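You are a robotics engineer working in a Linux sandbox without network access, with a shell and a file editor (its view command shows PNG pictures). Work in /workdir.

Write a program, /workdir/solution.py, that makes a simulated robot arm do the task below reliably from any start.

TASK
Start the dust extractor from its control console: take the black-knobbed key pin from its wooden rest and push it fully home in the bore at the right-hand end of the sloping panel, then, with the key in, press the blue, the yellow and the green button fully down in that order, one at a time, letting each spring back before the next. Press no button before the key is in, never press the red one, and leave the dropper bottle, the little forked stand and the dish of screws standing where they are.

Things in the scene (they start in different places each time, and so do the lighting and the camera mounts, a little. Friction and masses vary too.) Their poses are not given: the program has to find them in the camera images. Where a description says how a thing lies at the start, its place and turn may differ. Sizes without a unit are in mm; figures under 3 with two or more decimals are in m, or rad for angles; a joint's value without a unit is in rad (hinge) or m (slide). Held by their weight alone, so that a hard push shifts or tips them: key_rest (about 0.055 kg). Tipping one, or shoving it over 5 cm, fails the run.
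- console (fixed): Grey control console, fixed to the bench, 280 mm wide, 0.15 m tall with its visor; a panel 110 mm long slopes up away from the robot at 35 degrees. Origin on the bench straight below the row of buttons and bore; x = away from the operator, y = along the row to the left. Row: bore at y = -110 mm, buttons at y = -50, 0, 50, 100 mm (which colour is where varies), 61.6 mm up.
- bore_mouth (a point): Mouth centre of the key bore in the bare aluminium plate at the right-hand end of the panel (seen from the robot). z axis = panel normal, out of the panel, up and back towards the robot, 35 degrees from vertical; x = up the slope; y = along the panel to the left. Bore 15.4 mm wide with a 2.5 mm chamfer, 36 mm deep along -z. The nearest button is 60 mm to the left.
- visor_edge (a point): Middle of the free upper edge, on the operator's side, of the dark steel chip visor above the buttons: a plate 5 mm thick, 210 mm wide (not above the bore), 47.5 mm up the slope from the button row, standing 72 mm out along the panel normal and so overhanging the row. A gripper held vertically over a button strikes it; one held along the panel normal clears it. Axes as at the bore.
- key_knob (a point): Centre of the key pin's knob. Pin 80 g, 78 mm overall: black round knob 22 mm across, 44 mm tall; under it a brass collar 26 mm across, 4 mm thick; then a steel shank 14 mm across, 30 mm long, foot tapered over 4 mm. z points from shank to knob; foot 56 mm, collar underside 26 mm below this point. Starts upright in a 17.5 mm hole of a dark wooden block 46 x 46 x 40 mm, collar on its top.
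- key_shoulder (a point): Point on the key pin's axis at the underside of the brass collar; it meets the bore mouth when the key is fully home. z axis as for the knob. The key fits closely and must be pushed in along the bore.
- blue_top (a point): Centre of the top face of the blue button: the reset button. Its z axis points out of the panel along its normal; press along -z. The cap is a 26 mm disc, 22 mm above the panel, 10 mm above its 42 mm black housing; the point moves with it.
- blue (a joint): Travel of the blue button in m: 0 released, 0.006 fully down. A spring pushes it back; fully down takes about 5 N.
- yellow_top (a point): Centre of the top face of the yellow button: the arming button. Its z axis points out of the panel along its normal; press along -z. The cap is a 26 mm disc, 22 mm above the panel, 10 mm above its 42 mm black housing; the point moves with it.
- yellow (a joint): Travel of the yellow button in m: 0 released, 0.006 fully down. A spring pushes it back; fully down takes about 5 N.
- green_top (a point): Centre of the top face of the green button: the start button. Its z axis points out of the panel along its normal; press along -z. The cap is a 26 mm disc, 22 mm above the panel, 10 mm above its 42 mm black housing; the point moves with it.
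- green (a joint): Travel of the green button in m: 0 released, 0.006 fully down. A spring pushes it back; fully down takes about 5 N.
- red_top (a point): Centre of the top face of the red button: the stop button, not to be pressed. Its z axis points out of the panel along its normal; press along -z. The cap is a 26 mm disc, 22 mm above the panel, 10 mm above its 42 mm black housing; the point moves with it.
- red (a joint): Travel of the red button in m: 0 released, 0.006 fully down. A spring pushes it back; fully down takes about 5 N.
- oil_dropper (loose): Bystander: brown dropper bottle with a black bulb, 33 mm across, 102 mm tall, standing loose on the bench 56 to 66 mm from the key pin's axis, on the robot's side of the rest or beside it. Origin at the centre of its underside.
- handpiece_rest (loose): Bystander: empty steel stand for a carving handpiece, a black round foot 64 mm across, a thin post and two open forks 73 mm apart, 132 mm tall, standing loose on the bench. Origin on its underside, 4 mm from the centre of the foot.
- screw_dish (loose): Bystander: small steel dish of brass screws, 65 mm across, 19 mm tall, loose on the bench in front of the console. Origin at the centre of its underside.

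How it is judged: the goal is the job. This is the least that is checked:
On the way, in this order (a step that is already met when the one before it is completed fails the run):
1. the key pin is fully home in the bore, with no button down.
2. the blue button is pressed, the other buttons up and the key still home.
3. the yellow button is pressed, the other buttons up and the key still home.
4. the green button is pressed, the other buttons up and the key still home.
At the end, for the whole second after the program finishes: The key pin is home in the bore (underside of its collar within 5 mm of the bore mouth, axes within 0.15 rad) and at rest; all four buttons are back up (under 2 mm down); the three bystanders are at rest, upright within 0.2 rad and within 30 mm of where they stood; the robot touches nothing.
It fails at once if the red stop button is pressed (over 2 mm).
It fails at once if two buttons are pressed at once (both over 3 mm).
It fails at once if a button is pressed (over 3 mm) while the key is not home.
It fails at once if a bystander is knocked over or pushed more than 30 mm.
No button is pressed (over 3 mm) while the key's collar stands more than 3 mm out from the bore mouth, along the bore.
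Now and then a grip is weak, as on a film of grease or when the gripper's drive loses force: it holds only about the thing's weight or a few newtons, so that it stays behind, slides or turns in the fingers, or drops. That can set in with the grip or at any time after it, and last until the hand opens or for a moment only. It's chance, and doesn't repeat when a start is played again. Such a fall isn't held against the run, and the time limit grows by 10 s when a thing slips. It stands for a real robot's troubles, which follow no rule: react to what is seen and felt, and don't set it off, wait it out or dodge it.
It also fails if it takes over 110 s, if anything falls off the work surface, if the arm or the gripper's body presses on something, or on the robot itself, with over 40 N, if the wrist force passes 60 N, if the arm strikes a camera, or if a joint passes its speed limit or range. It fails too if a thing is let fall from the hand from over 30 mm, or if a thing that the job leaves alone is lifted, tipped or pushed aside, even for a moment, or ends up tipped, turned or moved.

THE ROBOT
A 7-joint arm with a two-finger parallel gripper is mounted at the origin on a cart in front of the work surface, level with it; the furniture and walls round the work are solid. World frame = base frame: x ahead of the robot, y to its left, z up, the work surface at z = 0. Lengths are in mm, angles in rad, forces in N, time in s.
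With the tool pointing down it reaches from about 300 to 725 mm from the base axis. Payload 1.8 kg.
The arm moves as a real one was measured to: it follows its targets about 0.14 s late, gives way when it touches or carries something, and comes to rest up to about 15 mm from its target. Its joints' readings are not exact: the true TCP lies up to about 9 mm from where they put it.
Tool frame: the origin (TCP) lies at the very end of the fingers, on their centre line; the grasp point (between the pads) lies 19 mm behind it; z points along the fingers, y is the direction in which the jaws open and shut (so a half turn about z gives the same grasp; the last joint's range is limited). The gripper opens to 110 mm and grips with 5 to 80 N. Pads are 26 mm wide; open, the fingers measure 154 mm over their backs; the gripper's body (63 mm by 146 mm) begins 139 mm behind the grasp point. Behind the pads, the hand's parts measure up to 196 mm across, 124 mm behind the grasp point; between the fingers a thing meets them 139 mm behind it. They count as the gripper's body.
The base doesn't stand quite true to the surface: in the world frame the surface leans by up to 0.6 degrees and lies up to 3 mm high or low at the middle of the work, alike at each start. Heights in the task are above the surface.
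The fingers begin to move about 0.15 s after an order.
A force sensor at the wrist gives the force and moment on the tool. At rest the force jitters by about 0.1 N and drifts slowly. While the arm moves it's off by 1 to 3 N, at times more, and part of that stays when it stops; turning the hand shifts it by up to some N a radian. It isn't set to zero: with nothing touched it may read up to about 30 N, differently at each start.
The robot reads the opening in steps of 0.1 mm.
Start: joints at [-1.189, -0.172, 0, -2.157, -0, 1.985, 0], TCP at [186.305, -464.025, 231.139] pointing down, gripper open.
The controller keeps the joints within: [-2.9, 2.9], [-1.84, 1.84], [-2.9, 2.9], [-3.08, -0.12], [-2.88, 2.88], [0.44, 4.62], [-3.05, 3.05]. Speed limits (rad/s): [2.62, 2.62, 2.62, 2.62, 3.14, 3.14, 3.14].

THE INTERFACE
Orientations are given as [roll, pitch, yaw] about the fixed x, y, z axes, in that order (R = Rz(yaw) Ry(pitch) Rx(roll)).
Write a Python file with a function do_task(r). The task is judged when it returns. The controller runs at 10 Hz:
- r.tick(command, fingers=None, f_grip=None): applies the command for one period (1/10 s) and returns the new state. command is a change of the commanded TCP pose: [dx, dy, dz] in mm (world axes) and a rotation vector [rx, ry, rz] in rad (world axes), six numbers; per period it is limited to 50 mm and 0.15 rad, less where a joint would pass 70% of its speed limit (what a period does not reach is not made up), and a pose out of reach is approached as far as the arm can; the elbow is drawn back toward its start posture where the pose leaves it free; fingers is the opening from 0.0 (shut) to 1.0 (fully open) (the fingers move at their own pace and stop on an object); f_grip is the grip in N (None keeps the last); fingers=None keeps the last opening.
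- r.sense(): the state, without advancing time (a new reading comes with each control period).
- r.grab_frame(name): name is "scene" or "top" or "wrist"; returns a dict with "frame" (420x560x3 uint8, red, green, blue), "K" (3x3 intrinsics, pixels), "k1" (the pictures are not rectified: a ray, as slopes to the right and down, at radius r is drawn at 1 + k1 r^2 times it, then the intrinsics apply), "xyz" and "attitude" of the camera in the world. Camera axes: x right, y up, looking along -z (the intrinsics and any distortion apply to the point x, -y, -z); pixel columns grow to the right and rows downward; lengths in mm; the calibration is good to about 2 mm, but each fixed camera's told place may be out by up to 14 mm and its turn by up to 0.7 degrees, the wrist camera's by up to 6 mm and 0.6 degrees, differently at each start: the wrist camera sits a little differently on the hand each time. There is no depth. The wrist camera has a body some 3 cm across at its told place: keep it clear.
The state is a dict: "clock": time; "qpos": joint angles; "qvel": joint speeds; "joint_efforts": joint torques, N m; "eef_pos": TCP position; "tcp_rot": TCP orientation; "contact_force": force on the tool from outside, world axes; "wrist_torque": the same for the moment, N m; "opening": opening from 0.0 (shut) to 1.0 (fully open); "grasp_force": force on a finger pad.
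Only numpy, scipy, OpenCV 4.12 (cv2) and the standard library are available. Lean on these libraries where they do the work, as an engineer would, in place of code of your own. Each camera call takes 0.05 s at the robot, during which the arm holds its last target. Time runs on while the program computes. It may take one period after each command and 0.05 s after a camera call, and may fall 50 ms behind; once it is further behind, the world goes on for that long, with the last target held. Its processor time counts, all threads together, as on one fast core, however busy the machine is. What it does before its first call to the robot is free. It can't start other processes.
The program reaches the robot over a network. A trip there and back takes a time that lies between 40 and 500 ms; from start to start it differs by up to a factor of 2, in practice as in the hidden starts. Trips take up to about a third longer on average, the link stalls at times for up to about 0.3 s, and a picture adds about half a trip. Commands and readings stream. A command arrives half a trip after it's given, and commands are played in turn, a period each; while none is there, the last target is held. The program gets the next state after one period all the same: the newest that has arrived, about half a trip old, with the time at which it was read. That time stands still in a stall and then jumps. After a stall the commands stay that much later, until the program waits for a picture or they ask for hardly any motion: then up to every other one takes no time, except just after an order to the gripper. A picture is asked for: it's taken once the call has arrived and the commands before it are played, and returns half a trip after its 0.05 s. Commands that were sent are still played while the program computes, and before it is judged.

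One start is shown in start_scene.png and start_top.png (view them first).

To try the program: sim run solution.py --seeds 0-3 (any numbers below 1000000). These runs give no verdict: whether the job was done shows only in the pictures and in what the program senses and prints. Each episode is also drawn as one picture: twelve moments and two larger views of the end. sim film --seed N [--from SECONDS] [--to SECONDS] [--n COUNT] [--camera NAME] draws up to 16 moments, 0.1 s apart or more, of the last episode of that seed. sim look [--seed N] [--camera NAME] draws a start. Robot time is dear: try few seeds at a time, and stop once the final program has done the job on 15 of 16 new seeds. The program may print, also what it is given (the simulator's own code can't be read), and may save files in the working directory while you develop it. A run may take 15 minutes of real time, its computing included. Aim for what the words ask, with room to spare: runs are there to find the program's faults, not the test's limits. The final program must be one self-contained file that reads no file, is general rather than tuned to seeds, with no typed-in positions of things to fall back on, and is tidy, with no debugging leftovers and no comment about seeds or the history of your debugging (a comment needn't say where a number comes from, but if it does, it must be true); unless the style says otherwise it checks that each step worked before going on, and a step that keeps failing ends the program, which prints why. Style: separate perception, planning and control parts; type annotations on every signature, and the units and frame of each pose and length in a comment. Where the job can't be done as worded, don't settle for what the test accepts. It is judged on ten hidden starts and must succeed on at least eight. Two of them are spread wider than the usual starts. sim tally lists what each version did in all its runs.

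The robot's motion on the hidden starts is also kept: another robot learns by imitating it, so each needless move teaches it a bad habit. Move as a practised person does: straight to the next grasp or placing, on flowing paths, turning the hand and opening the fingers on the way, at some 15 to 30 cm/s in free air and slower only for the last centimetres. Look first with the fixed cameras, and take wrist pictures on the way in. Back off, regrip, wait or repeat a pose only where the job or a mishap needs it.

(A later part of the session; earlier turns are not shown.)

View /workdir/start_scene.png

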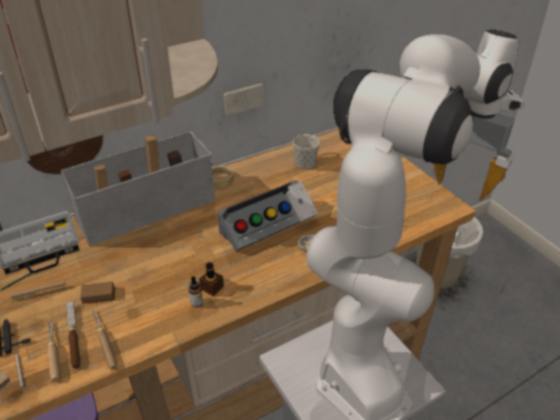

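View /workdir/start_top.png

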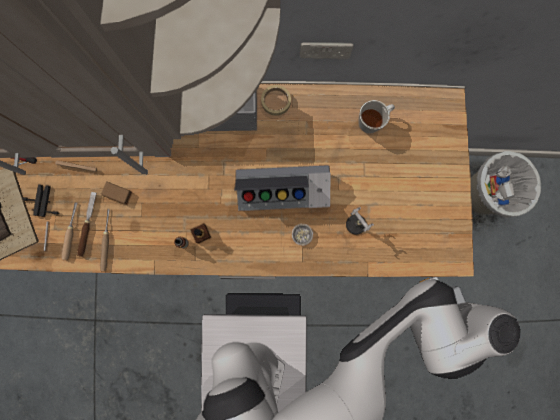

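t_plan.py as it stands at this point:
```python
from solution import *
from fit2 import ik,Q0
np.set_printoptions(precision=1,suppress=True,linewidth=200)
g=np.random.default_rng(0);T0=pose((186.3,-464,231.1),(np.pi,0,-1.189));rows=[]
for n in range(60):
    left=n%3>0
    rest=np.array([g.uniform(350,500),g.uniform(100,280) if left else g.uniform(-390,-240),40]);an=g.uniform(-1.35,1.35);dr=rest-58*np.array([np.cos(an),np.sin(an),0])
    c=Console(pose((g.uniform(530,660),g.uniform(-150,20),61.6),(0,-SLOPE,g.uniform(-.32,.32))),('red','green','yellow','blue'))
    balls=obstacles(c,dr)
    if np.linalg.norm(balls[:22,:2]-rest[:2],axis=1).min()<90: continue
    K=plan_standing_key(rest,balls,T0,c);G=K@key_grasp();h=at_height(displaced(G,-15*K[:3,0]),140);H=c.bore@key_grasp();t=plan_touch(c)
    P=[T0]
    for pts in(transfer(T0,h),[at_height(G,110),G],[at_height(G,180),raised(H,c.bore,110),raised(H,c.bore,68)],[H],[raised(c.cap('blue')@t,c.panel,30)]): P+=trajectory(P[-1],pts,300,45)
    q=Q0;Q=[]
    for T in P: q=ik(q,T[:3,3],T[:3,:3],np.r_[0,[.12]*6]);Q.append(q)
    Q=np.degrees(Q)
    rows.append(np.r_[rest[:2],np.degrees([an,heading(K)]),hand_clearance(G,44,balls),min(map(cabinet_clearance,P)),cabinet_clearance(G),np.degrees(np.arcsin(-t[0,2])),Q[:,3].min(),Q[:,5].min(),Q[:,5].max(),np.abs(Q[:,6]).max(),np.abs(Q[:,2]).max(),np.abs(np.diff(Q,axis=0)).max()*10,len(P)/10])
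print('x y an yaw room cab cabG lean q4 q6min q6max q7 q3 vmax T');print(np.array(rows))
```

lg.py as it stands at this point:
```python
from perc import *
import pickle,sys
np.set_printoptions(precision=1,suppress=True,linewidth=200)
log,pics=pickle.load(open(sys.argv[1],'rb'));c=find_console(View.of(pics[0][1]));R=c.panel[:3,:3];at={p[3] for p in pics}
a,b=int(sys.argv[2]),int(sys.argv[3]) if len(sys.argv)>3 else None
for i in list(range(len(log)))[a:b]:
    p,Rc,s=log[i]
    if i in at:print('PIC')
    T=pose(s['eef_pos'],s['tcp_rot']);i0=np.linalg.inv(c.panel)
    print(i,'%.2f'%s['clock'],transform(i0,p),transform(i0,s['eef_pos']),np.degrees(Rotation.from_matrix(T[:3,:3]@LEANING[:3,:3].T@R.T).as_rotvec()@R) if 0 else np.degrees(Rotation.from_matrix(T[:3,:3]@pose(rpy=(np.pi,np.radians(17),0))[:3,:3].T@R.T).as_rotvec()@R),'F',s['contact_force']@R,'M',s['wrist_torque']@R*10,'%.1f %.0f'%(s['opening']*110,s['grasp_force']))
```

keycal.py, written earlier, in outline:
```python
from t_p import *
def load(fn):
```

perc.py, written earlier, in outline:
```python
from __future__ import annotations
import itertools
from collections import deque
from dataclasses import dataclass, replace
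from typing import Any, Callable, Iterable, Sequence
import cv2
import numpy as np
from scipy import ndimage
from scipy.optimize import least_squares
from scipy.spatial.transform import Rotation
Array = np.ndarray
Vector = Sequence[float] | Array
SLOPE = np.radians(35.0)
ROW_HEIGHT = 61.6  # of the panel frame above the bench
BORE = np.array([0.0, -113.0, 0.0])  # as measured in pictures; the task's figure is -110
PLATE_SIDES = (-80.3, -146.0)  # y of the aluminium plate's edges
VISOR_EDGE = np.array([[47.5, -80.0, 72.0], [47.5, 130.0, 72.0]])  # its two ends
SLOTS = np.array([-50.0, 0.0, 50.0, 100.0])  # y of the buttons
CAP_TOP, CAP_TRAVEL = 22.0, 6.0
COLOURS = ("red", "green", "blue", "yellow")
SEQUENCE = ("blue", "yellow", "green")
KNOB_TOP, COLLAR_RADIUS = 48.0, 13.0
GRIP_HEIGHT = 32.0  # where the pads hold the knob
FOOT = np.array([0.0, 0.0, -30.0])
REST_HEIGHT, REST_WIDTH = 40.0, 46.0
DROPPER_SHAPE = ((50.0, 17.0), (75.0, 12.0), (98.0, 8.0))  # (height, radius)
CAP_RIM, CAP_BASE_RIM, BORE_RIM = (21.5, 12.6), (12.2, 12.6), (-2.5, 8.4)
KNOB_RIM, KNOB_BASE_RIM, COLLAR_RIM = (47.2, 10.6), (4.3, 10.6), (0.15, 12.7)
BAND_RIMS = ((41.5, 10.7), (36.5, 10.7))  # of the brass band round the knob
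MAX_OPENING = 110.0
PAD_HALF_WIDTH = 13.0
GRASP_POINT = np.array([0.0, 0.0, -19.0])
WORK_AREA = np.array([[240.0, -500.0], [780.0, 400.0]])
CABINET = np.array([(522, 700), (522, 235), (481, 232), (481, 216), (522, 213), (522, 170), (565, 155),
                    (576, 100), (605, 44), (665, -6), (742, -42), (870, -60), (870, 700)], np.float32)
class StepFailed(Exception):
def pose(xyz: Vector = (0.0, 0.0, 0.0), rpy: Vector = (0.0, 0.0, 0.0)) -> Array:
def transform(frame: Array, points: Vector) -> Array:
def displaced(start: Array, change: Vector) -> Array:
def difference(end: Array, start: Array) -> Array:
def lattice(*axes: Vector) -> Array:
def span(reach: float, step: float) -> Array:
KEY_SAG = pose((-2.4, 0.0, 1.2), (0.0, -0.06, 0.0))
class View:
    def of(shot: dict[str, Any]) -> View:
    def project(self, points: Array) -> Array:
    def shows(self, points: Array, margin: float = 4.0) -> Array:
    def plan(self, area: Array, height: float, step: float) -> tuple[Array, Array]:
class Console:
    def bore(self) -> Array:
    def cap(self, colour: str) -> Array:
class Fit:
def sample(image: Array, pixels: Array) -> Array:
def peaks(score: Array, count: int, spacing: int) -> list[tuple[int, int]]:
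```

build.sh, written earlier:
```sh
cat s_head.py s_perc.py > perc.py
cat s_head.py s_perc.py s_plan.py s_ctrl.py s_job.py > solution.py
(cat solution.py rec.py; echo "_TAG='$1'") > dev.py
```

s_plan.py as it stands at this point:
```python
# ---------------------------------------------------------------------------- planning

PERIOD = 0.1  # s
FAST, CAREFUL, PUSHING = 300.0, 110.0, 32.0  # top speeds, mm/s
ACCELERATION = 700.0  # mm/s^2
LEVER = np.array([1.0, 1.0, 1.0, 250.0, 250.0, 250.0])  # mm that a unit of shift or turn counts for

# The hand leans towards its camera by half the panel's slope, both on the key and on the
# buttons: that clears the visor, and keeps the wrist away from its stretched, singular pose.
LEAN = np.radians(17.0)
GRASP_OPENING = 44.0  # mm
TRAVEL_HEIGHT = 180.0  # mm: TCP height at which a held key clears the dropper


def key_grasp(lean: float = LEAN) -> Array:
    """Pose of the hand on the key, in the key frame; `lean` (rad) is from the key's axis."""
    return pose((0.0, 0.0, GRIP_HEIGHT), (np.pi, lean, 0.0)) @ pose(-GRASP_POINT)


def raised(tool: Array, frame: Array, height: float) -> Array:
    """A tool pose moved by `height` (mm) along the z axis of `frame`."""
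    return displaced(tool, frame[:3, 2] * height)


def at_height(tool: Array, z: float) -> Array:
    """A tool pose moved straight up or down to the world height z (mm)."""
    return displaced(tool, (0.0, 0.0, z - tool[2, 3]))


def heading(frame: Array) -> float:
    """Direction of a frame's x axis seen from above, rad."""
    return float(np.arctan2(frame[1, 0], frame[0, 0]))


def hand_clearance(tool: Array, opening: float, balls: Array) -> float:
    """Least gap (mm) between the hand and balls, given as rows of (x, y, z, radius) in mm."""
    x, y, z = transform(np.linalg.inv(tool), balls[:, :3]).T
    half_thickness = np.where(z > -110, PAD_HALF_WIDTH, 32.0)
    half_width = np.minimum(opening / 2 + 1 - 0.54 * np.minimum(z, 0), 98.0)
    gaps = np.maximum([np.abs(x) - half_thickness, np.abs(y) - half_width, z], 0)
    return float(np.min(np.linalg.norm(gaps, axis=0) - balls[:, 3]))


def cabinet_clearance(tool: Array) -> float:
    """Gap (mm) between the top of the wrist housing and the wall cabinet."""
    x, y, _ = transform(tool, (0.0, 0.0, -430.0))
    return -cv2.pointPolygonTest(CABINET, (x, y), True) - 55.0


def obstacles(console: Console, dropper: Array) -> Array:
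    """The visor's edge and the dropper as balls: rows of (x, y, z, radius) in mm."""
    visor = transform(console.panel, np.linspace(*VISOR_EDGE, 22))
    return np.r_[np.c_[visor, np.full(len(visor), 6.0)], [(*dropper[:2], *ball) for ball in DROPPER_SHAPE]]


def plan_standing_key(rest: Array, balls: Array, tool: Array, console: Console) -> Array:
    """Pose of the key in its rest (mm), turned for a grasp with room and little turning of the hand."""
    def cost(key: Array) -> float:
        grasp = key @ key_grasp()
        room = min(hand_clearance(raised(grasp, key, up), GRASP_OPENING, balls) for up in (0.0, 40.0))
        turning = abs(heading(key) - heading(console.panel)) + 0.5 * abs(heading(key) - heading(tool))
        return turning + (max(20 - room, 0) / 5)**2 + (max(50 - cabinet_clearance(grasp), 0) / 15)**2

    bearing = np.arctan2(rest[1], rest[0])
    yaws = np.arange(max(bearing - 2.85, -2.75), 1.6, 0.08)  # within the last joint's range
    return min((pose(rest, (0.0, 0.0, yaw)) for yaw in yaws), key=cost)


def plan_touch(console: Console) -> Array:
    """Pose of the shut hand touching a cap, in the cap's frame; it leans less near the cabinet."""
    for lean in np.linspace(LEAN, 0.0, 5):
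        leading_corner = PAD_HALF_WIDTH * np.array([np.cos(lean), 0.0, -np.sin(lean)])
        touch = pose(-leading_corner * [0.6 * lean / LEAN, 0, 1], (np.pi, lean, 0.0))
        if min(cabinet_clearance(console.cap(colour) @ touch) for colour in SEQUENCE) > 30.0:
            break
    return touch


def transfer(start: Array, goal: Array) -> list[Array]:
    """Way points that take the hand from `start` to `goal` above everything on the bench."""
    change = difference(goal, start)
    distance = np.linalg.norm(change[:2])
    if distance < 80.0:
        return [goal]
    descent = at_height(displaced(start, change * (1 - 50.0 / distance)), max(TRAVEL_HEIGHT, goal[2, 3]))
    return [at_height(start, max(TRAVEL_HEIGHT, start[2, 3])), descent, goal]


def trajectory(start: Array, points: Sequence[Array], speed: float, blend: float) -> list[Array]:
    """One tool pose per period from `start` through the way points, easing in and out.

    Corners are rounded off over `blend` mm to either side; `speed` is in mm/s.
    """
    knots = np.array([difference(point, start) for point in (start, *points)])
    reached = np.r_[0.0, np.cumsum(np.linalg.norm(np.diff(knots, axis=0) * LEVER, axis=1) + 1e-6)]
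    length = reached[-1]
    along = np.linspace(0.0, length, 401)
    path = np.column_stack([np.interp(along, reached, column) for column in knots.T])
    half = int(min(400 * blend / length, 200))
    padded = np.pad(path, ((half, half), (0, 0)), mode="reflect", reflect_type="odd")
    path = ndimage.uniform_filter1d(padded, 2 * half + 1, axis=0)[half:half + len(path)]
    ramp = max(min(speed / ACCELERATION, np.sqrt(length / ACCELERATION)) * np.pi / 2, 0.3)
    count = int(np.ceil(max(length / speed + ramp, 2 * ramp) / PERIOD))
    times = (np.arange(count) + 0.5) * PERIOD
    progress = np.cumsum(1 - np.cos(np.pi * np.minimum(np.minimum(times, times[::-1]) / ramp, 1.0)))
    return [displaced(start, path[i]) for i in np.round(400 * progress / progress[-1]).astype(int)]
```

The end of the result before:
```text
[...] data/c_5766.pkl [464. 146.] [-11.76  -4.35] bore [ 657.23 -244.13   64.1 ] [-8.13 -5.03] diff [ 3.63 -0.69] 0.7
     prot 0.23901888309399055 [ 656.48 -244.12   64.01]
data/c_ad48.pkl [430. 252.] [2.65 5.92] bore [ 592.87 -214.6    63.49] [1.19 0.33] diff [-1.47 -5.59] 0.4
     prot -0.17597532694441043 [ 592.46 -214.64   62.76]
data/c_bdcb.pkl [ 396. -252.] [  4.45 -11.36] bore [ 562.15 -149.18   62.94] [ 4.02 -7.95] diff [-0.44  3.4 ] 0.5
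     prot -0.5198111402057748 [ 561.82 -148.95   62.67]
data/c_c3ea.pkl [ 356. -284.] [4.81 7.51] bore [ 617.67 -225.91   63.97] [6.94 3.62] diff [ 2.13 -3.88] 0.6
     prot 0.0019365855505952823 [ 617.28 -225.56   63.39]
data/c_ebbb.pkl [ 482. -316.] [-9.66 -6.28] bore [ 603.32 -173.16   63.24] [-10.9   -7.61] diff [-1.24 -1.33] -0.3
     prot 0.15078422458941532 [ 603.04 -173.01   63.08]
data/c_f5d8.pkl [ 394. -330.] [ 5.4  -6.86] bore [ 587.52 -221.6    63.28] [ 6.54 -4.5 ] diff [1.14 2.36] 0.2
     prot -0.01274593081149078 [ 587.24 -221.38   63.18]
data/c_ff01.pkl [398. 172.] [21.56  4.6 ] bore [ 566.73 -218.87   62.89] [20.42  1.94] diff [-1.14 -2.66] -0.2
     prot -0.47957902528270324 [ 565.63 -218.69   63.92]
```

```bash
cd /workdir; python3 - <<'E'
s=open('/workdir/s_plan.py').read()
s=s.replace('''    x, y, _ = transform(tool, (0.0, 0.0, -430.0))
    return -cv2.pointPolygonTest(CABINET, (x, y), True) - 55.0
''','''    ends = transform(tool, [(0.0, 0.0, -300.0), (0.0, 0.0, -430.0)])
    return min(-cv2.pointPolygonTest(CABINET, (x, y), True) for x, y, _ in ends) - 50.0
''').replace("between the top of the wrist housing and","between the wrist housing and")
open('/workdir/s_plan.py','w').write(s)
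E
sh build.sh d; python3 t_plan.py | tr -d '[]' | awk 'NR==1 || $5<13 || $6<25'; sim run dev.py --seeds 8-9 | grep -v drawn;  sim run dev.py --seeds 14-21 | grep -v drawn
```

```text
x y an yaw room cab cabG lean q4 q6min q6max q7 q3 vmax T
  441.   231.3    6.7 -135.6   15.3  -11.4   57.3   -0.  -154.4  109.2  167.8  130.4   68.8   97.6   10.7
  439.1  160.8  -16.8  -65.3   12.9   39.    46.8   17.  -145.7  106.5  157.2   63.8   30.8   77.2    9.9
  470.3  266.2  -36.2 -101.7   12.2  -21.1   -9.2   17.  -149.2  107.9  157.6  109.2   47.1   81.5   10.9
  471.5  200.9  -32.7  -94.4   13.    16.3   26.4   17.  -147.3  108.4  161.3   93.7   39.1   78.    10.2
  482.2  191.9  -24.1  -86.6   12.8    7.6   19.5    4.2 -145.1  108.4  173.7   85.9   35.7   87.2   10.2
  482.   246.2   26.  -136.2   24.2    0.2   14.1    8.5 -151.3  110.5  172.   135.5  101.1   93.2   11.2
  481.  -319.2   63.8  -84.2   18.5   17.9  382.1   -0.  -144.3  103.8  170.3   87.6    9.8  115.     8.5
  448.3  264.5  -67.3 -128.2   13.2   24.4   35.    12.8 -153.5  108.5  163.5  136.1   68.    73.    11. 
  484.5  205.   -71.1 -131.2   13.4   23.8   38.7   17.  -149.7  110.8  161.1  131.8   57.7   81.    11. 
seed 8: ran (33.98 s, 0.57 s of it while the program computed)
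  peaks (forces smoothed over 0.04 s; joint_speed as a share of its limit): {'wrist_N': 22.8, 'joint_speed': 0.4}
  printed:
    key [485.14 138.35  36.64] -1.390422873881667 40.362464817812054
    grasp err [-0.32 -1.34 -0.06] 1.4832999999999998
    console [573.25 -67.77  62.46] [ 1.53 -2.89  1.49]
    held [-0.34 -0.27 -1.98 -0.01 -0.    0.  ] 19.053393665158374 44.98346191132441
    pushed [ -0.09  -0.33 -29.33] [ 8.53 -6.54  2.31]
    home -0.1658637640269376
    blue True [ 1.77 -0.24 -8.25] [ 3.05 -0.76  9.9 ] 22.5917
    yellow True [-3.63 -0.58 -8.19] [-1.8  -4.35 11.61] 26.6333
    green True [ 0.05 -0.7  -8.28] [ 2.04 -1.43 10.22] 30.975
    data/d_9832.pkl
seed 9: ran (29.22 s, 0.53 s of it while the program computed)
  peaks (forces smoothed over 0.04 s; joint_speed as a share of its limit): {'wrist_N': 19.78, 'joint_speed': 0.46}
  printed:
    key [452.18 141.68  37.66] -1.9051320651999837 68.53864645569098
    grasp err [-2.12 -1.14 -1.3 ] 1.0999999999999996
    console [ 640.81 -132.32   63.65] [ 3.7  -0.7   2.51]
    held [-0.32 -0.25 -1.88 -0.01 -0.    0.  ] 18.937918552036198 44.990914430163684
    pushed [  0.71  -0.07 -28.29] [ 7.81 -5.93  3.25]
    home 0.39199600346705665
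    blue True [ 1.27  1.59 -7.22] [ 2.    2.69 10.14] 20.7917
    yellow True [ 0.67  1.32 -7.53] [2.1  1.09 9.32] 23.5333
    green True [ 0.02  0.37 -8.18] [1.27 0.37 9.03] 26.4333
    data/d_5766.pkl
2 run
seed 14: ran (24.97 s, 0.49 s of it while the program computed)
  peaks (forces smoothed over 0.04 s; joint_speed as a share of its limit): {'wrist_N': 13.92, 'joint_speed': 0.25}
  printed:
    key [ 386.5  -287.73   39.74] 0.44999476414058526 241.29224800137695
    grasp err [1.83 0.09 1.22] 0.8833000000000002
    console [580.51 -85.24  62.83] [ 0.98 -1.25  1.42]
    held [-0.48 -0.05 -0.78  0.    0.   -0.  ] 19.053393665158374 44.97846015379764
    pushed [  0.86  -0.2  -28.45] [ 9.31 -2.55  1.18]
    home 0.29322603650570045
    blue True [ 1.88 -0.25 -7.3 ] [ 1.01  0.61 10.02] 16.575
    yellow True [ 0.61 -1.03 -7.66] [ 1.05  0.35 11.12] 19.3167
    green True [-0.9   4.42 -7.09] [-1.49  2.75 11.99] 22.2
    data/d_3a27.pkl
seed 15: ran (28.32 s, 0.48 s of it while the program computed)
  peaks (forces smoothed over 0.04 s; joint_speed as a share of its limit): {'wrist_N': 21.62, 'joint_speed': 0.51}
  printed:
    key [ 470.82 -342.54   39.2 ] 0.12999368591805593 275.8620878331801
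    grasp err [ 0.51  4.71 -2.27] 0.8166000000000002
    console [ 581.39 -115.36   62.74] [ 3.34 -0.29  1.23]
    held [-0.78 -0.13 -1.9  -0.01  0.01  0.  ] 18.937918552036198 44.99972375374682
    pushed [  0.66   0.08 -28.87] [ 9.16 -0.51 -0.75]
    home -0.19028202005955563
    blue True [-2.54 -1.97 -8.49] [-1.24 -1.01  9.12] 17.675
    yellow True [-2.21 -0.64 -8.32] [-1.25 -1.82  9.35] 21.3833
    green True [-2.36 -2.63 -9.  ] [-1.69 -1.66 12.65] 25.575
    data/d_891c.pkl
seed 16: ran (27.28 s, 0.49 s of it while the program computed)
  peaks (forces smoothed over 0.04 s; joint_speed as a share of its limit): {'wrist_N': 16.71, 'joint_speed': 0.34}
  printed:
    key [444.76 172.74  37.91] -1.0593672339757758 40.792774891936986
    grasp err [-1.74 -3.72 -1.2 ] 1.1334
    console [533.14 -42.94  62.93] [ 0.8  -2.83  1.45]
    held [-0.27 -0.06 -1.59 -0.01 -0.    0.  ] 18.937918552036198 44.99986980808899
    pushed [  0.88  -0.01 -28.9 ] [ 7.24 -5.58 -0.12]
    home 0.2841706249421918
    blue True [-1.94 -2.53 -7.95] [-1.54 -0.38 11.29] 18.7667
    yellow True [-3.36 -0.84 -8.14] [-1.6  -0.14 11.97] 21.4083
    green True [-2.3   0.97 -7.61] [-1.66 -1.   12.07] 24.5667
    data/d_ab82.pkl
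seed 17: ran (31.14 s, 0.51 s of it while the program computed)
  peaks (forces smoothed over 0.04 s; joint_speed as a share of its limit): {'wrist_N': 22.62, 'joint_speed': 0.36}
  printed:
    key [ 382.02 -277.54   40.04] -0.11000151921224136 287.9606869946486
    grasp err [ 0.9  -0.34  0.69] 1.2916000000000007
    console [ 584.94 -163.93   63.36] [ 3.71 -0.11  2.34]
    held [-1.02 -0.01 -0.09 -0.    0.    0.  ] 18.937918552036198 44.99390524360933
    pushed [  0.35  -0.16 -28.82] [10.48 -1.36  0.59]
    home -0.08420895771570258
    blue True [ 0.25 -0.35 -7.98] [1.23 1.14 9.87] 20.075
    yellow True [-3.37  0.69 -7.72] [-1.   -1.47  9.86] 23.8833
    green True [-1.58  4.06 -7.5 ] [-0.41  3.19 11.92] 28.2333
    data/d_d46d.pkl
seed 18: ran (30.97 s, 0.46 s of it while the program computed)
  peaks (forces smoothed over 0.04 s; joint_speed as a share of its limit): {'wrist_N': 18.81, 'joint_speed': 0.37}
  printed:
    key [ 398.84 -364.62   39.58] -0.26999436915040353 358.1545564539292
    grasp err [ 2.08  2.55 -1.57] 1.2583000000000002
    console [ 607.57 -102.35   63.2 ] [4.71 3.1  1.73]
    held [-1.09  0.09 -1.13 -0.01 -0.    0.  ] 19.51529411764706 13.89385437079909
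    pushed [  0.85   0.05 -30.81] [ 8.96  0.35 -0.37]
    home -0.32530047519617256
    blue True [ -2.05  -0.42 -10.45] [-1.15 -0.03 10.75] 19.3833
    yellow True [ -2.42  -1.42 -10.98] [-1.85 -1.6  11.02] 24.025
    green True [  0.33  -0.06 -10.79] [ 1.12 -2.48 10.2 ] 28.0667
    data/d_d0d8.pkl
seed 19: ran (36.23 s, 0.49 s of it while the program computed)
  peaks (forces smoothed over 0.04 s; joint_speed as a share of its limit): {'wrist_N': 35.68, 'joint_speed': 0.35}
  printed:
    key [430.93 214.75  38.04] -1.8881568992087923 33.868567773111806
    grasp err [-2.12 -0.21 -0.16] 1.5832999999999995
    console [529.07 -45.24  62.4 ] [ 0.04 -0.93  0.41]
    held [-0.63 -0.3  -0.9  -0.01 -0.    0.  ] 18.937918552036198 44.986612853826955
    pushed [-3.64  1.92  0.66] [ 7.21 -5.31  0.93]
    pushed again [  1.13  -0.4  -29.16]
    home -0.6360952558669055
    blue True [-0.63  1.49 -9.1 ] [-0.79  2.85 11.67] 24.8083
    yellow True [-3.48  0.02 -9.19] [-2.46  1.11  9.95] 29.175
    green True [-1.9   1.06 -9.2 ] [-1.8  -0.94  9.12] 33.2667
    data/d_668e.pkl
seed 20: ran (26.84 s, 0.46 s of it while the program computed)
  peaks (forces smoothed over 0.04 s; joint_speed as a share of its limit): {'wrist_N': 14.34, 'joint_speed': 0.45}
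  printed:
    key [ 463.96 -391.07   41.13] -0.030004641310511643 362.9490284639246
    grasp err [1.53 0.88 1.43] 2.2
    console [592.54 -69.8   63.16] [ 2.45 -7.43  1.41]
    held [-0.43  0.03 -0.9  -0.01 -0.    0.  ] 19.053393665158374 44.98627540189773
    pushed [  0.69  -0.52 -28.62] [ 9.6  -1.54  0.13]
    home 0.19663081560833007
    blue True [-1.37 -2.21 -7.88] [-0.68 -0.79 12.67] 18.4333
    yellow True [-2.59  0.53 -7.45] [-1.45 -0.52 12.34] 21.2583
    green True [-0.86  1.17 -7.64] [ 0.24  0.9  11.21] 24.05
    data/d_c5f3.pkl
seed 21: ran (31.05 s, 0.47 s of it while the program computed)
  peaks (forces smoothed over 0.04 s; joint_speed as a share of its limit): {'wrist_N': 16.12, 'joint_speed': 0.4}
  printed:
    key [431.98 201.09  36.07] -2.2372925436686995 49.04929580358136
    grasp err [-3.25  1.76 -0.74] 1.4666000000000006
    console [ 546.43 -138.23   63.17] [2.37 1.4  1.9 ]
    held [-0.64 -0.47 -2.33 -0.01 -0.    0.  ] 19.053393665158374 44.97067209536908
    pushed [  0.02  -0.13 -29.82] [ 8.   -6.81  0.93]
    home 0.06703476541883902
    blue True [-0.62 -0.71 -7.62] [ 0.19 -0.13  9.21] 21.85
    yellow True [-3.21 -2.42 -7.76] [-0.3  -1.16  9.48] 24.75
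    green True [-2.58  1.19 -7.41] [-0.03 -1.2   9.26] 28.15
    data/d_105e.pkl
8 run
```

```bash
cd /workdir; cat > scan.py <<'E'
import pickle,glob,sys,numpy as np
for fn in sorted(glob.glob(sys.argv[1])):
    log,pics=pickle.load(open(fn,'rb'));g=np.array([[l[2]['opening']*110,l[2]['grasp_force']] for l in log]);i=np.nonzero((g[:,0]<23)&(g[:,0]>12))[0]
    if len(i): 
        i=np.arange(i[0]+2,i[np.argmax(np.r_[np.diff(i),9]>5)]-1);print(fn,i[0],i[-1],g[i].min(0).round(1),g[i].max(0).round(1))
E
python3 scan.py 'data/[a-d]_*'; python3 -c "
import pickle,numpy as np
log,pics=pickle.load(open('data/d_d0d8.pkl','rb'));print([p[3] for p in pics]);print([(round(l[2]['opening']*110,1),round(l[2]['grasp_force'])) for l in log[35:170:2]])
log,pics=pickle.load(open('data/d_668e.pkl','rb'));print([p[3] for p in pics])"; python3 lg.py data/d_668e.pkl 88 150 | cut -c1-100
cat > t_m.py <<'E'
from keycal import *
import perc,glob
fo=perc.fit_outline
def spy(*a):
    f=fo(*a);spy.f=f;spy.a=a;return f
perc.fit_outline=spy;out=[]
for fn in('d0d8','668e','891c','3a27'):
    log,pics,V=load(f'data/d_{fn}.pkl');v,_,o=spy.a[:3];print(fn,spy.f.support,difference(np.linalg.inv(V[1].tool)@V[1].camera,np.linalg.inv(v.tool)@v.camera)*[1,1,1,57,57,57])
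    im=cv2.resize(v.image[205:370,60:440,::-1].astype(np.uint8),None,fx=2,fy=2)
    for p in edge_sites(v,transform(spy.f.pose,o))[0]: cv2.circle(im,tuple(np.round((p+.5-[60,205])*2-.5).astype(int)),1,(0,0,255),-1)
    out.append(im)
cv2.imwrite('m.png',np.vstack([np.hstack(out[:2]),np.hstack(out[2:])]))
E
python3 t_m.py
```

View /workdir/m.png

```text
data/a_6867.pkl 60 122 [20.1 39.9] [20.1 44.5]
data/a_b205.pkl 59 121 [19.5 40. ] [19.5 41.4]
data/b_3699.pkl 69 170 [19.2 40.3] [19.2 40.5]
data/b_6867.pkl 67 141 [19.2 40. ] [19.2 40. ]
data/b_b205.pkl 50 117 [19.1 40. ] [19.1 40. ]
data/c_5766.pkl 59 196 [18.9 45. ] [19.1 45.1]
data/c_9832.pkl 72 77 [19.1 45. ] [19.1 45. ]
data/c_ad48.pkl 58 136 [19.1 45. ] [19.1 45. ]
data/c_bdcb.pkl 46 114 [19.1 45. ] [19.1 45. ]
data/c_c3ea.pkl 45 110 [19.1 45. ] [19.1 45. ]
data/c_ebbb.pkl 48 113 [19.1 45. ] [19.1 45. ]
data/c_f5d8.pkl 50 117 [19.1 45. ] [19.1 45. ]
data/c_ff01.pkl 74 149 [19.1 45.7] [19.1 45.8]
data/d_105e.pkl 62 139 [19.1 45. ] [19.1 45. ]
data/d_3a27.pkl 46 105 [19.1 45. ] [19.1 45. ]
data/d_5766.pkl 56 131 [18.9 45. ] [18.9 45. ]
data/d_668e.pkl 62 159 [18.9 45. ] [19.1 45.1]
data/d_891c.pkl 43 103 [18.9 45. ] [18.9 45. ]
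data/d_9832.pkl 58 133 [19.1 45. ] [19.1 45. ]
data/d_ab82.pkl 55 122 [18.9 45. ] [18.9 45. ]
data/d_c5f3.pkl 56 116 [19.1 45. ] [19.1 45. ]
data/d_d0d8.pkl 44 108 [17.7 13.9] [19.5 45. ]
data/d_d46d.pkl 47 111 [18.9 45. ] [18.9 45. ]
[0, 0, 19, 64, 112]
[(44.0, 0), (44.0, 0), (44.0, 0), (37.2, 0), (19.4, 15), (19.5, 14), (19.5, 14), (19.5, 14), (19.5, 14), (19.5, 14), (19.5, 14), (19.5, 14), (19.5, 14), (19.5, 14), (19.5, 14), (19.5, 14), (19.5, 14), (19.5, 14), (19.5, 14), (19.5, 14), (19.5, 14), (19.5, 14), (19.5, 14), (19.5, 14), (19.5, 14), (19.5, 14), (19.5, 14), (19.5, 14), (19.5, 14), (19.5, 14), (17.7, 45), (17.7, 45), (17.7, 45), (17.7, 45), (17.7, 45), (17.7, 45), (17.7, 45), (17.7, 45), (31.6, 0), (44.0, 0), (44.0, 0), (44.0, 0), (3.7, 0), (0.5, 0), (0.5, 0), (0.5, 0), (0.5, 0), (0.5, 0), (0.5, 0), (0.5, 1), (0.5, 4), (0.5, 5), (0.5, 5), (0.5, 5), (0.5, 5), (0.5, 5), (0.5, 5), (0.5, 7), (0.5, 9), (0.5, 9), (0.5, 9), (0.5, 9), (0.5, 8), (0.5, 1), (0.5, 0), (0.5, 0), (0.5, 0), (0.5, 0)]
[0, 0, 34, 93, 162]
88 11.36 [  -1.6 -124.8  101.5] [-20.    4.  138.5] [-11.8  11.  -34.6] F [ 1.3 -3.5  4. ] M [0.6 4.
89 11.51 [  -1.3 -126.6   89.3] [-16.3 -17.9 134.2] [ -9.7   9.2 -28.1] F [-0.  -3.9  4. ] M [ 1.6  
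90 11.60 [  -1.3 -126.9   80.5] [-13.8 -34.3 131. ] [ -8.4   7.9 -23.8] F [ 2.1 -3.9  5.4] M [ 1.6  
91 11.62 [  -1.3 -127.    76.8] [-13.3 -37.4 130.5] [ -8.1   7.7 -23. ] F [ 2.2 -5.3  5.2] M [ 1.5  
92 11.72 [  -1.3 -127.    76.8] [-10.6 -56.9 127. ] [ -6.6   6.3 -18.3] F [ 0.5 -4.4  4.8] M [1.2 6.
PIC
93 12.91 [  -1.2 -127.    76.7] [  -9.9 -123.    76.1] [-0.5  0.4  0. ] F [ 1.4 -5.   3.7] M [1.  9.
94 13.01 [  -1.6 -127.6   75.5] [  -9.7 -123.2   76.2] [-0.5  0.4  0. ] F [ 1.3 -5.2  3.9] M [1.1 9.
95 13.18 [  -1.6 -128.9   73.4] [  -9.7 -123.2   76.2] [-0.5  0.4  0. ] F [ 1.3 -5.   3.8] M [1.1 9.
96 13.28 [  -1.5 -130.2   71. ] [  -9.7 -123.2   76.2] [-0.5  0.4  0. ] F [ 1.3 -5.1  4. ] M [1.1 9.
97 13.35 [  -1.4 -131.3   68.5] [  -9.7 -123.2   76.2] [-0.5  0.4  0. ] F [ 1.4 -5.   4. ] M [1.1 9.
98 13.45 [  -1.3 -132.1   65.8] [  -9.7 -123.1   76.2] [-0.5  0.4  0. ] F [ 1.6 -5.1  3.8] M [1.2 9.
99 13.57 [  -1.3 -132.5   62.8] [  -9.4 -122.9   76.4] [-0.4  0.4  0. ] F [ 1.  -5.1  3.8] M [1.2 9.
100 13.68 [  -1.6 -132.7   59.7] [  -8.5 -123.2   76.6] [-0.3  0.3  0. ] F [ 1.6 -5.2  4.3] M [1.2 9
101 13.78 [  -2.2 -132.6   56.5] [  -6.9 -124.1   75.9] [-0.1 -0.   0.1] F [ 1.6 -4.8  4. ] M [1.1 9
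102 13.88 [  -3.1 -132.5   53.3] [  -6.  -125.6   74.5] [ 0.  -0.3  0.1] F [ 1.1 -5.1  3.7] M [0.8 9
103 13.98 [  -3.9 -132.3   50.1] [  -5.5 -127.    72.2] [ 0.1 -0.5  0.2] F [ 1.3 -5.2  3.9] M [0.8 9
104 14.08 [  -4.6 -132.    46.9] [  -5.4 -127.9   69.7] [ 0.2 -0.6  0.2] F [ 1.5 -5.2  3.4] M [0.7 9
105 14.13 [  -5.1 -131.9   43.7] [  -5.5 -128.2   68.3] [ 0.3 -0.7  0.2] F [ 1.1 -5.3  4.4] M [0.7 9
106 14.18 [  -5.5 -131.8   40.5] [  -5.7 -128.4   66.8] [ 0.3 -0.7  0.2] F [ 1.5 -4.8  3.8] M [0.7 9
107 14.28 [  -5.8 -131.9   37.3] [  -6.4 -128.5   63.8] [ 0.4 -0.8  0.2] F [ 1.6 -4.9  3.2] M [0.7 9
108 14.49 [  -6.  -132.    34.1] [  -9.  -127.8   57.5] [ 0.4 -0.7  0.2] F [ 1.6 -5.1  4.6] M [0.8 9
109 14.56 [  -5.7 -132.2   31. ] [ -10.  -127.5   55.4] [ 0.4 -0.6  0.2] F [ 1.  -5.1  3.6] M [0.9 9
110 14.62 [  -5.3 -132.4   27.8] [ -11.  -127.2   53.5] [ 0.3 -0.6  0.3] F [ 1.1 -4.8  3.9] M [0.8 9
111 14.72 [  -4.9 -132.6   24.6] [ -12.2 -126.9   50.9] [ 0.3 -0.6  0.2] F [ 1.  -5.   4.2] M [0.8 9
112 14.77 [  -4.4 -132.8   21.4] [ -12.6 -126.8   49.8] [ 0.3 -0.6  0.2] F [ 1.6 -5.1  4.2] M [0.9 9
113 14.86 [  -4.  -133.    18.2] [ -13.5 -126.6   47.6] [ 0.3 -0.5  0.3] F [ 1.2 -5.4  4.1] M [0.9 9
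114 14.96 [  -3.5 -133.2   15. ] [ -13.8 -126.6   45.8] [ 0.3 -0.5  0.2] F [ 1.1 -5.2 16.5] M [-0.7 
115 15.19 [  -3.  -133.4   11.8] [ -13.6 -126.7   45.7] [ 0.5 -0.5  0.1] F [ 0.5 -5.3 16.4] M [-0.6 
116 15.28 [  -2.5 -133.6    8.6] [ -13.5 -126.8   45.6] [ 0.6 -0.5  0.1] F [ 0.3 -5.7 19.2] M [-0.8 
117 15.30 [  -2.5 -133.6    6.7] [ -13.5 -126.8   45.6] [ 0.6 -0.5  0. ] F [ 0.1 -5.7 20.3] M [-0.8 
118 15.30 [  -2.5 -133.6    5.9] [ -13.5 -126.8   45.6] [ 0.6 -0.5  0. ] F [ 0.1 -5.7 20.3] M [-0.8 
119 15.58 [  -1.9 -133.9    6.5] [ -12.9 -127.    45.2] [ 0.9 -0.5 -0.1] F [-0.9 -6.1 29.5] M [-0.8 
120 15.66 [  -1.5 -134.1   11.1] [ -12.6 -127.1   45. ] [ 1.  -0.6 -0.2] F [-0.8 -6.2 32.2] M [-1.3 
121 15.76 [  -1.2 -134.4   19.6] [ -11.9 -127.1   44.7] [ 1.1 -0.6 -0.2] F [-0.9 -6.3 34.5] M [-0.5 
122 15.80 [  -1.  -134.6   28.8] [ -11.7 -127.2   44.7] [ 1.1 -0.6 -0.2] F [-1.3 -6.4 34.8] M [-1.4 
123 15.93 [  -1.  -134.7   37.3] [ -11.6 -127.2   44.5] [ 1.2 -0.6 -0.3] F [-1.4 -6.7 36.8] M [-1.2 
124 16.03 [  -1.  -134.8   41.9] [ -10.8 -127.3   44.2] [ 1.2 -0.7 -0.4] F [-1.7 -5.9 40. ] M [-0.7 
125 16.17 [  -1.1 -134.9   42.5] [  -7.  -128.3   38.5] [ 1.  -1.3 -0.3] F [ 0.5 -5.9  5.5] M [-3.9 
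126 16.24 [  -2.2 -134.7   42.3] [  -8.3 -128.9   29.1] [ 0.6 -1.3 -0.1] F [ 1.1 -4.7  3.5] M [0.3 9
127 16.29 [  -2.5 -134.3   40.8] [  -9.1 -128.9   22.7] [ 0.4 -1.2  0.2] F [ 1.4 -4.3  4.2] M [ 3.  
128 16.39 [  -2.4 -134.1   38. ] [  -8.8 -128.1   15. ] [ 0.2 -1.   0.7] F [-1.3 -8.  40.6] M [-12. 
129 16.55 [  -2.4 -134.3   35. ] [  -8.8 -128.3   15.7] [ 0.2 -0.8  0.8] F [ 0.9 -4.   8.8] M [ 4.7 
130 16.65 [  -2.2 -134.4   32. ] [  -8.8 -128.6   16.6] [ 0.1 -0.7  1.3] F [ 1.2 -4.3  3.7] M [ 2.8 
131 16.74 [  -2.1 -134.5   29. ] [  -9.3 -129.1   18.8] [-0.  -0.4  1.5] F [ 1.  -3.7  2.5] M [ 6.4 
132 16.84 [  -2.3 -134.3   26.1] [  -8.6 -128.9   23.2] [-0.1 -0.2  1.6] F [-0.9 -4.7  3.4] M [ 5.1 
133 16.96 [  -2.7 -134.1   23. ] [  -8.2 -128.8   28.3] [-0.1  0.1  1.6] F [-0.7 -4.3  3.6] M [ 5.4 
134 17.06 [  -3.  -134.    20.1] [  -8.3 -128.8   30.8] [-0.1  0.2  1.7] F [-0.3 -4.5  3.3] M [ 4.8 
135 17.18 [  -3.3 -133.9   17. ] [  -8.3 -128.8   31.4] [-0.1  0.2  1.7] F [ 0.4 -4.2  3.5] M [ 4.1 
136 17.28 [  -3.4 -133.9   14.1] [  -8.3 -128.8   31.4] [-0.2  0.2  1.7] F [ 0.1 -4.2  3.6] M [ 4.6 
137 17.32 [  -3.4 -133.9   11. ] [  -8.3 -128.8   31.4] [-0.2  0.2  1.7] F [ 0.3 -4.3  3.4] M [ 4.8 
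138 17.42 [  -3.5 -133.8    8. ] [  -8.4 -128.9   31.4] [-0.2  0.2  1.7] F [ 0.3 -4.1  3.6] M [ 5.2 
139 17.55 [  -3.7 -133.7    5.1] [  -8.5 -128.9   31.2] [-0.2  0.2  1.8] F [ 0.2 -4.   4. ] M [ 5.9 
140 17.65 [  -3.9 -133.6    2.2] [  -8.5 -128.9   30.3] [-0.2  0.1  1.7] F [ 0.3 -3.9  3.3] M [ 5.  
141 17.76 [  -4.1 -133.5    0.8] [  -8.7 -128.8   28. ] [-0.3 -0.   1.3] F [ 0.3 -4.5  4. ] M [ 4.1 
142 17.86 [  -4.2 -133.5    0.6] [  -8.9 -128.7   25.1] [-0.3 -0.2  0.9] F [ 0.3 -4.5  3.7] M [ 3.6 
143 17.98 [  -4.2 -133.4    0.6] [  -9.3 -128.7   21.2] [-0.5 -0.5  0.3] F [ 1.7 -4.3  4.5] M [ 4.  
144 18.08 [  -4.2 -133.4    0.6] [  -9.6 -128.7   18.2] [-0.5 -0.7 -0.1] F [ 1.8 -4.6  3.7] M [ 3.7 
145 18.19 [  -4.1 -133.4    0.6] [  -9.1 -128.4   15.9] [-0.4 -1.  -0.3] F [ 1.5 -4.2 12.8] M [ 3.8 
146 18.29 [  -4.2 -133.4    0.6] [  -9.  -128.2   15.8] [-0.3 -1.  -0.6] F [ 1.  -4.6 11.8] M [ 3.2 
147 18.37 [  -4.4 -133.5    0.6] [  -9.  -128.3   15.7] [-0.2 -1.  -0.8] F [ 0.9 -4.7 13.9] M [ 2.9 
148 18.47 [  -4.4 -133.5    0.9] [  -8.9 -128.3   15.6] [-0.1 -1.1 -1. ] F [ 0.4 -4.5 16.8] M [ 2.4 
149 18.57 [  -4.4 -133.5    3.6] [  -8.9 -128.3   15.5] [ 0.1 -1.1 -1.2] F [-0.2 -5.1 18.2] M [ 1.7 
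d0d8 1.0 [ 5.11 -1.42  3.24 -0.04 -0.12 -0.27]
668e 0.9880952380952381 [ 3.43  1.97 -0.7  -0.15 -0.37 -0.45]
891c 0.9880952380952381 [ 0.17  4.47  2.75 -0.29  0.24 -0.09]
3a27 0.9761904761904762 [ 4.25 -2.13  0.4  -0.23 -0.22 -0.04]
```

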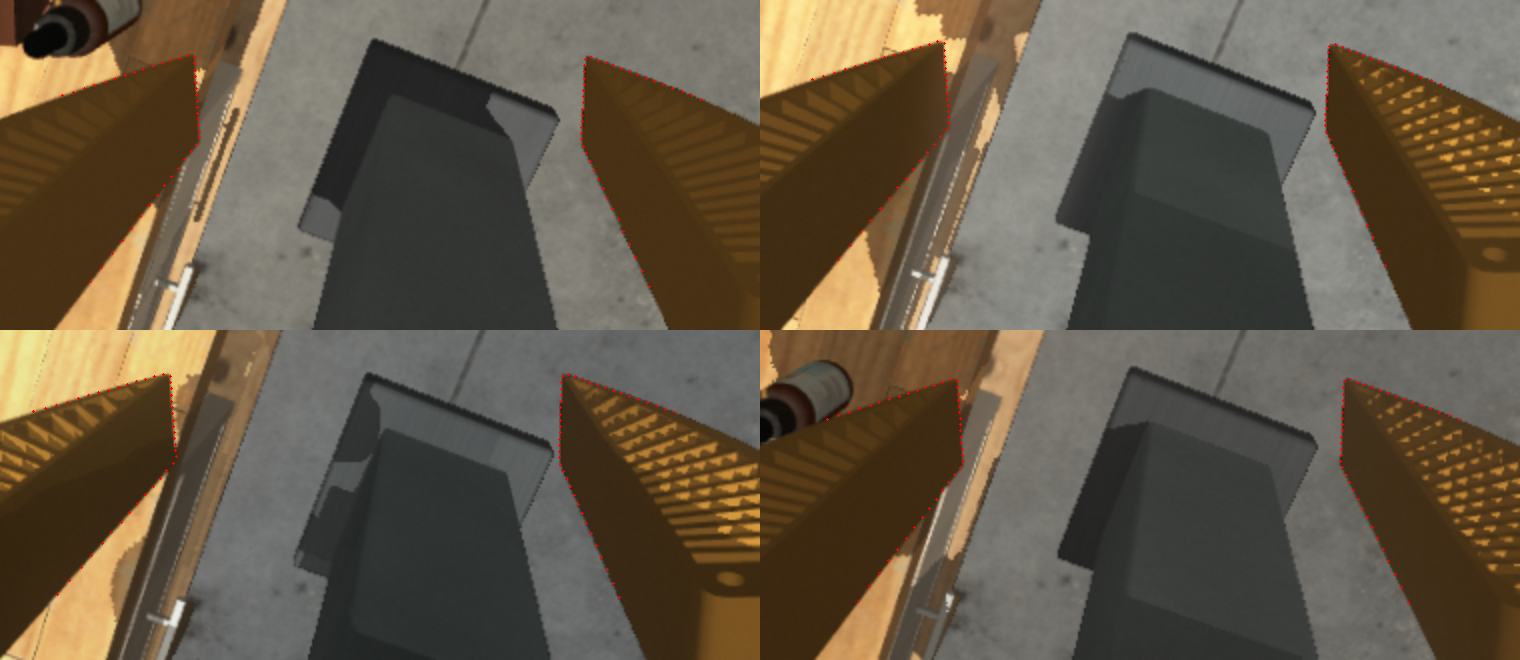

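```bash
cd /workdir; cat > t_tr.py <<'E'
from perc import *
import pickle,glob
np.set_printoptions(precision=1,suppress=True,linewidth=200)
for fn in sorted(glob.glob('data/[d]_*.pkl')):
    log,pics=pickle.load(open(fn,'rb'));c=find_console(View.of(pics[0][1]));I=np.linalg.inv(c.panel)
    C=transform(I,np.array([l[0] for l in log]));M=transform(I,np.array([l[2]['eef_pos'] for l in log]));n=pics[3][3]
    t0=C[n-1]-transform(I,pics[3][2]['eef_pos']);o=[]
    for d in(6,12,20,28):
        j=n+np.argmax(M[n:,2]<M[n,2]-d);k=n+np.argmax(C[n:,2]<M[j,2]-5);o.append((C[k]-M[j]-t0)[:2])
    print(fn,'x',c.panel[0,3].round(),'trim0',t0,'change',*o,'lateral',(M[j]-M[n])[:2])
print()
for fn in sorted(glob.glob('data/[d]_*.pkl')):
    log,pics=pickle.load(open(fn,'rb'));n=pics[2][3];R=pose(rpy=log[n][2]['tcp_rot'])[:3,:3];a=np.arctan2(R[1,0],R[0,0]);I=pose(rpy=(0,0,-a))
    C=transform(I,np.array([l[0] for l in log]));M=transform(I,np.array([l[2]['eef_pos'] for l in log]))
    t0=C[n-1]-transform(I,pics[2][2]['eef_pos']);o=[]
    for z in(100,80,65):
        j=n+np.argmax(M[n:,2]<z);k=n+np.argmax(C[n:,2]<M[j,2]+2);o.append((C[k]-M[j]-t0)[:2])
    j=n+np.argmax([l[2]['opening']<.22 for l in log[n:]])
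    print(fn,round(np.degrees(a)),'trim0',t0,'change',*o,'end',C[j]-M[j]-t0,'lateral',(M[j]-M[n])[:2])
E
python3 t_tr.py
```

```text
data/d_105e.pkl x 554.0 trim0 [ 9.7 -3.3  1. ] change [-4.  -3.1] [-2.9 -3.9] [-2.3 -4. ] [-1.4 -4.1] lateral [-1.2 -0.8]
data/d_3a27.pkl x 575.0 trim0 [11.3 -2.7  1.2] change [-3.6 -0.1] [-2.9 -0.2] [-1. -1.] [-0.5 -1. ] lateral [-0.1 -2.2]
data/d_5766.pkl x 650.0 trim0 [ 9.6 -6.   3.3] change [-0.7  0.4] [-1.   0.2] [-1.  -0.6] [-1.2 -1.2] lateral [ 2.3 -2.2]
data/d_668e.pkl x 534.0 trim0 [10.5 -4.6  1. ] change [-6.4  0. ] [-6.2  0.6] [-4.5 -0.1] [-2.4 -0.5] lateral [-3.6 -3.6]
data/d_891c.pkl x 576.0 trim0 [ 9.3  2.3 -0.7] change [ 0.1 -1.2] [ 0.5 -1.7] [ 0.5 -1.8] [ 0.4 -2.2] lateral [2.  3.5]
data/d_9832.pkl x 570.0 trim0 [ 9.9 -5.7  2.4] change [-1.5 -1.2] [-2.  -1.1] [-1.5 -1.1] [-1.1 -1.4] lateral [-1.7 -6.2]
data/d_ab82.pkl x 521.0 trim0 [11.3  0.3 -0.1] change [-4.5 -6.2] [-3.5 -6. ] [-3.5 -6.6] [-3.  -6.6] lateral [ 0.9 -0.9]
data/d_c5f3.pkl x 586.0 trim0 [ 9.9 -0.5  0.2] change [ 0.6 -1.3] [ 0.3 -1.1] [ 0.5 -1.6] [ 0.4 -2. ] lateral [ 2.6 -6.1]
data/d_d0d8.pkl x 605.0 trim0 [ 9.4  1.5 -0.3] change [-0.1  0.4] [ 0.2 -0.1] [-0.  -0.5] [ 0.4 -0.6] lateral [2.8 5. ]
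data/d_d46d.pkl x 564.0 trim0 [10.9 -2.   0.6] change [-0.3 -0.4] [-0.6  0. ] [-0.4 -0.1] [0.1 0.4] lateral [ 4.  -2.8]

data/d_105e.pkl -128 trim0 [-6.4  0.9  3.4] change [ 4.3 -2.2] [ 5.3 -1.5] [ 5.5 -1.2] end [ 8.7 -0.5 -5.5] lateral [21.5 -0.2]
data/d_3a27.pkl 25 trim0 [-3.6 -5.3  0.7] change [ 3.7 -0.7] [2.3 1.2] [1.4 2. ] end [1.5 2.  0.9] lateral [ 12.5 -18.5]
data/d_5766.pkl -109 trim0 [-4.7  4.1  3.6] change [ 1.1 -4.3] [ 1.4 -4.1] [ 1.6 -3.8] end [ 3.5 -5.5 -3.9] lateral [16.6 -6.1]
data/d_668e.pkl -108 trim0 [-4.5  3.6  3.5] change [ 3.2 -4.1] [ 3.2 -4. ] [ 3.  -3.8] end [ 5.3 -5.1 -3.6] lateral [23.2  1.5]
data/d_891c.pkl 7 trim0 [-1.7 -5.9  5.2] change [ 3.7 -3.1] [1.  1.2] [0.9 2. ] end [ 0.9  5.  -3.4] lateral [ 16.8 -16. ]
data/d_9832.pkl -79 trim0 [-1.7  5.7  4.1] change [ 2.8 -6.5] [ 3.  -6.2] [ 3.5 -5.6] end [ 3.3 -8.1 -2.4] lateral [ 2.9 10.3]
data/d_ab82.pkl -60 trim0 [0.2 5.3 3.9] change [ 1.1 -0.8] [ 1.3 -3.3] [ 1.9 -5.1] end [ 2.3 -7.4 -4.2] lateral [ 6.6 26.1]
data/d_c5f3.pkl -3 trim0 [-1.7 -8.2  7.3] change [1.8 2.5] [1.  7.7] [2.5 9.4] end [-1.8 13.3 -1.7] lateral [17.8 15.5]
data/d_d0d8.pkl -16 trim0 [-0.2 -6.6  4.7] change [ 3.6 -0.6] [0.6 1.2] [-0.3  1.4] end [ 0.1  4.4 -2.5] lateral [ 19.6 -20.1]
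data/d_d46d.pkl -7 trim0 [ 1.7 -6.9  2.2] change [2.  0.4] [-1.   1.7] [-1.5  1.9] end [ 0.1  2.  -1. ] lateral [ 39.  -12.4]
```

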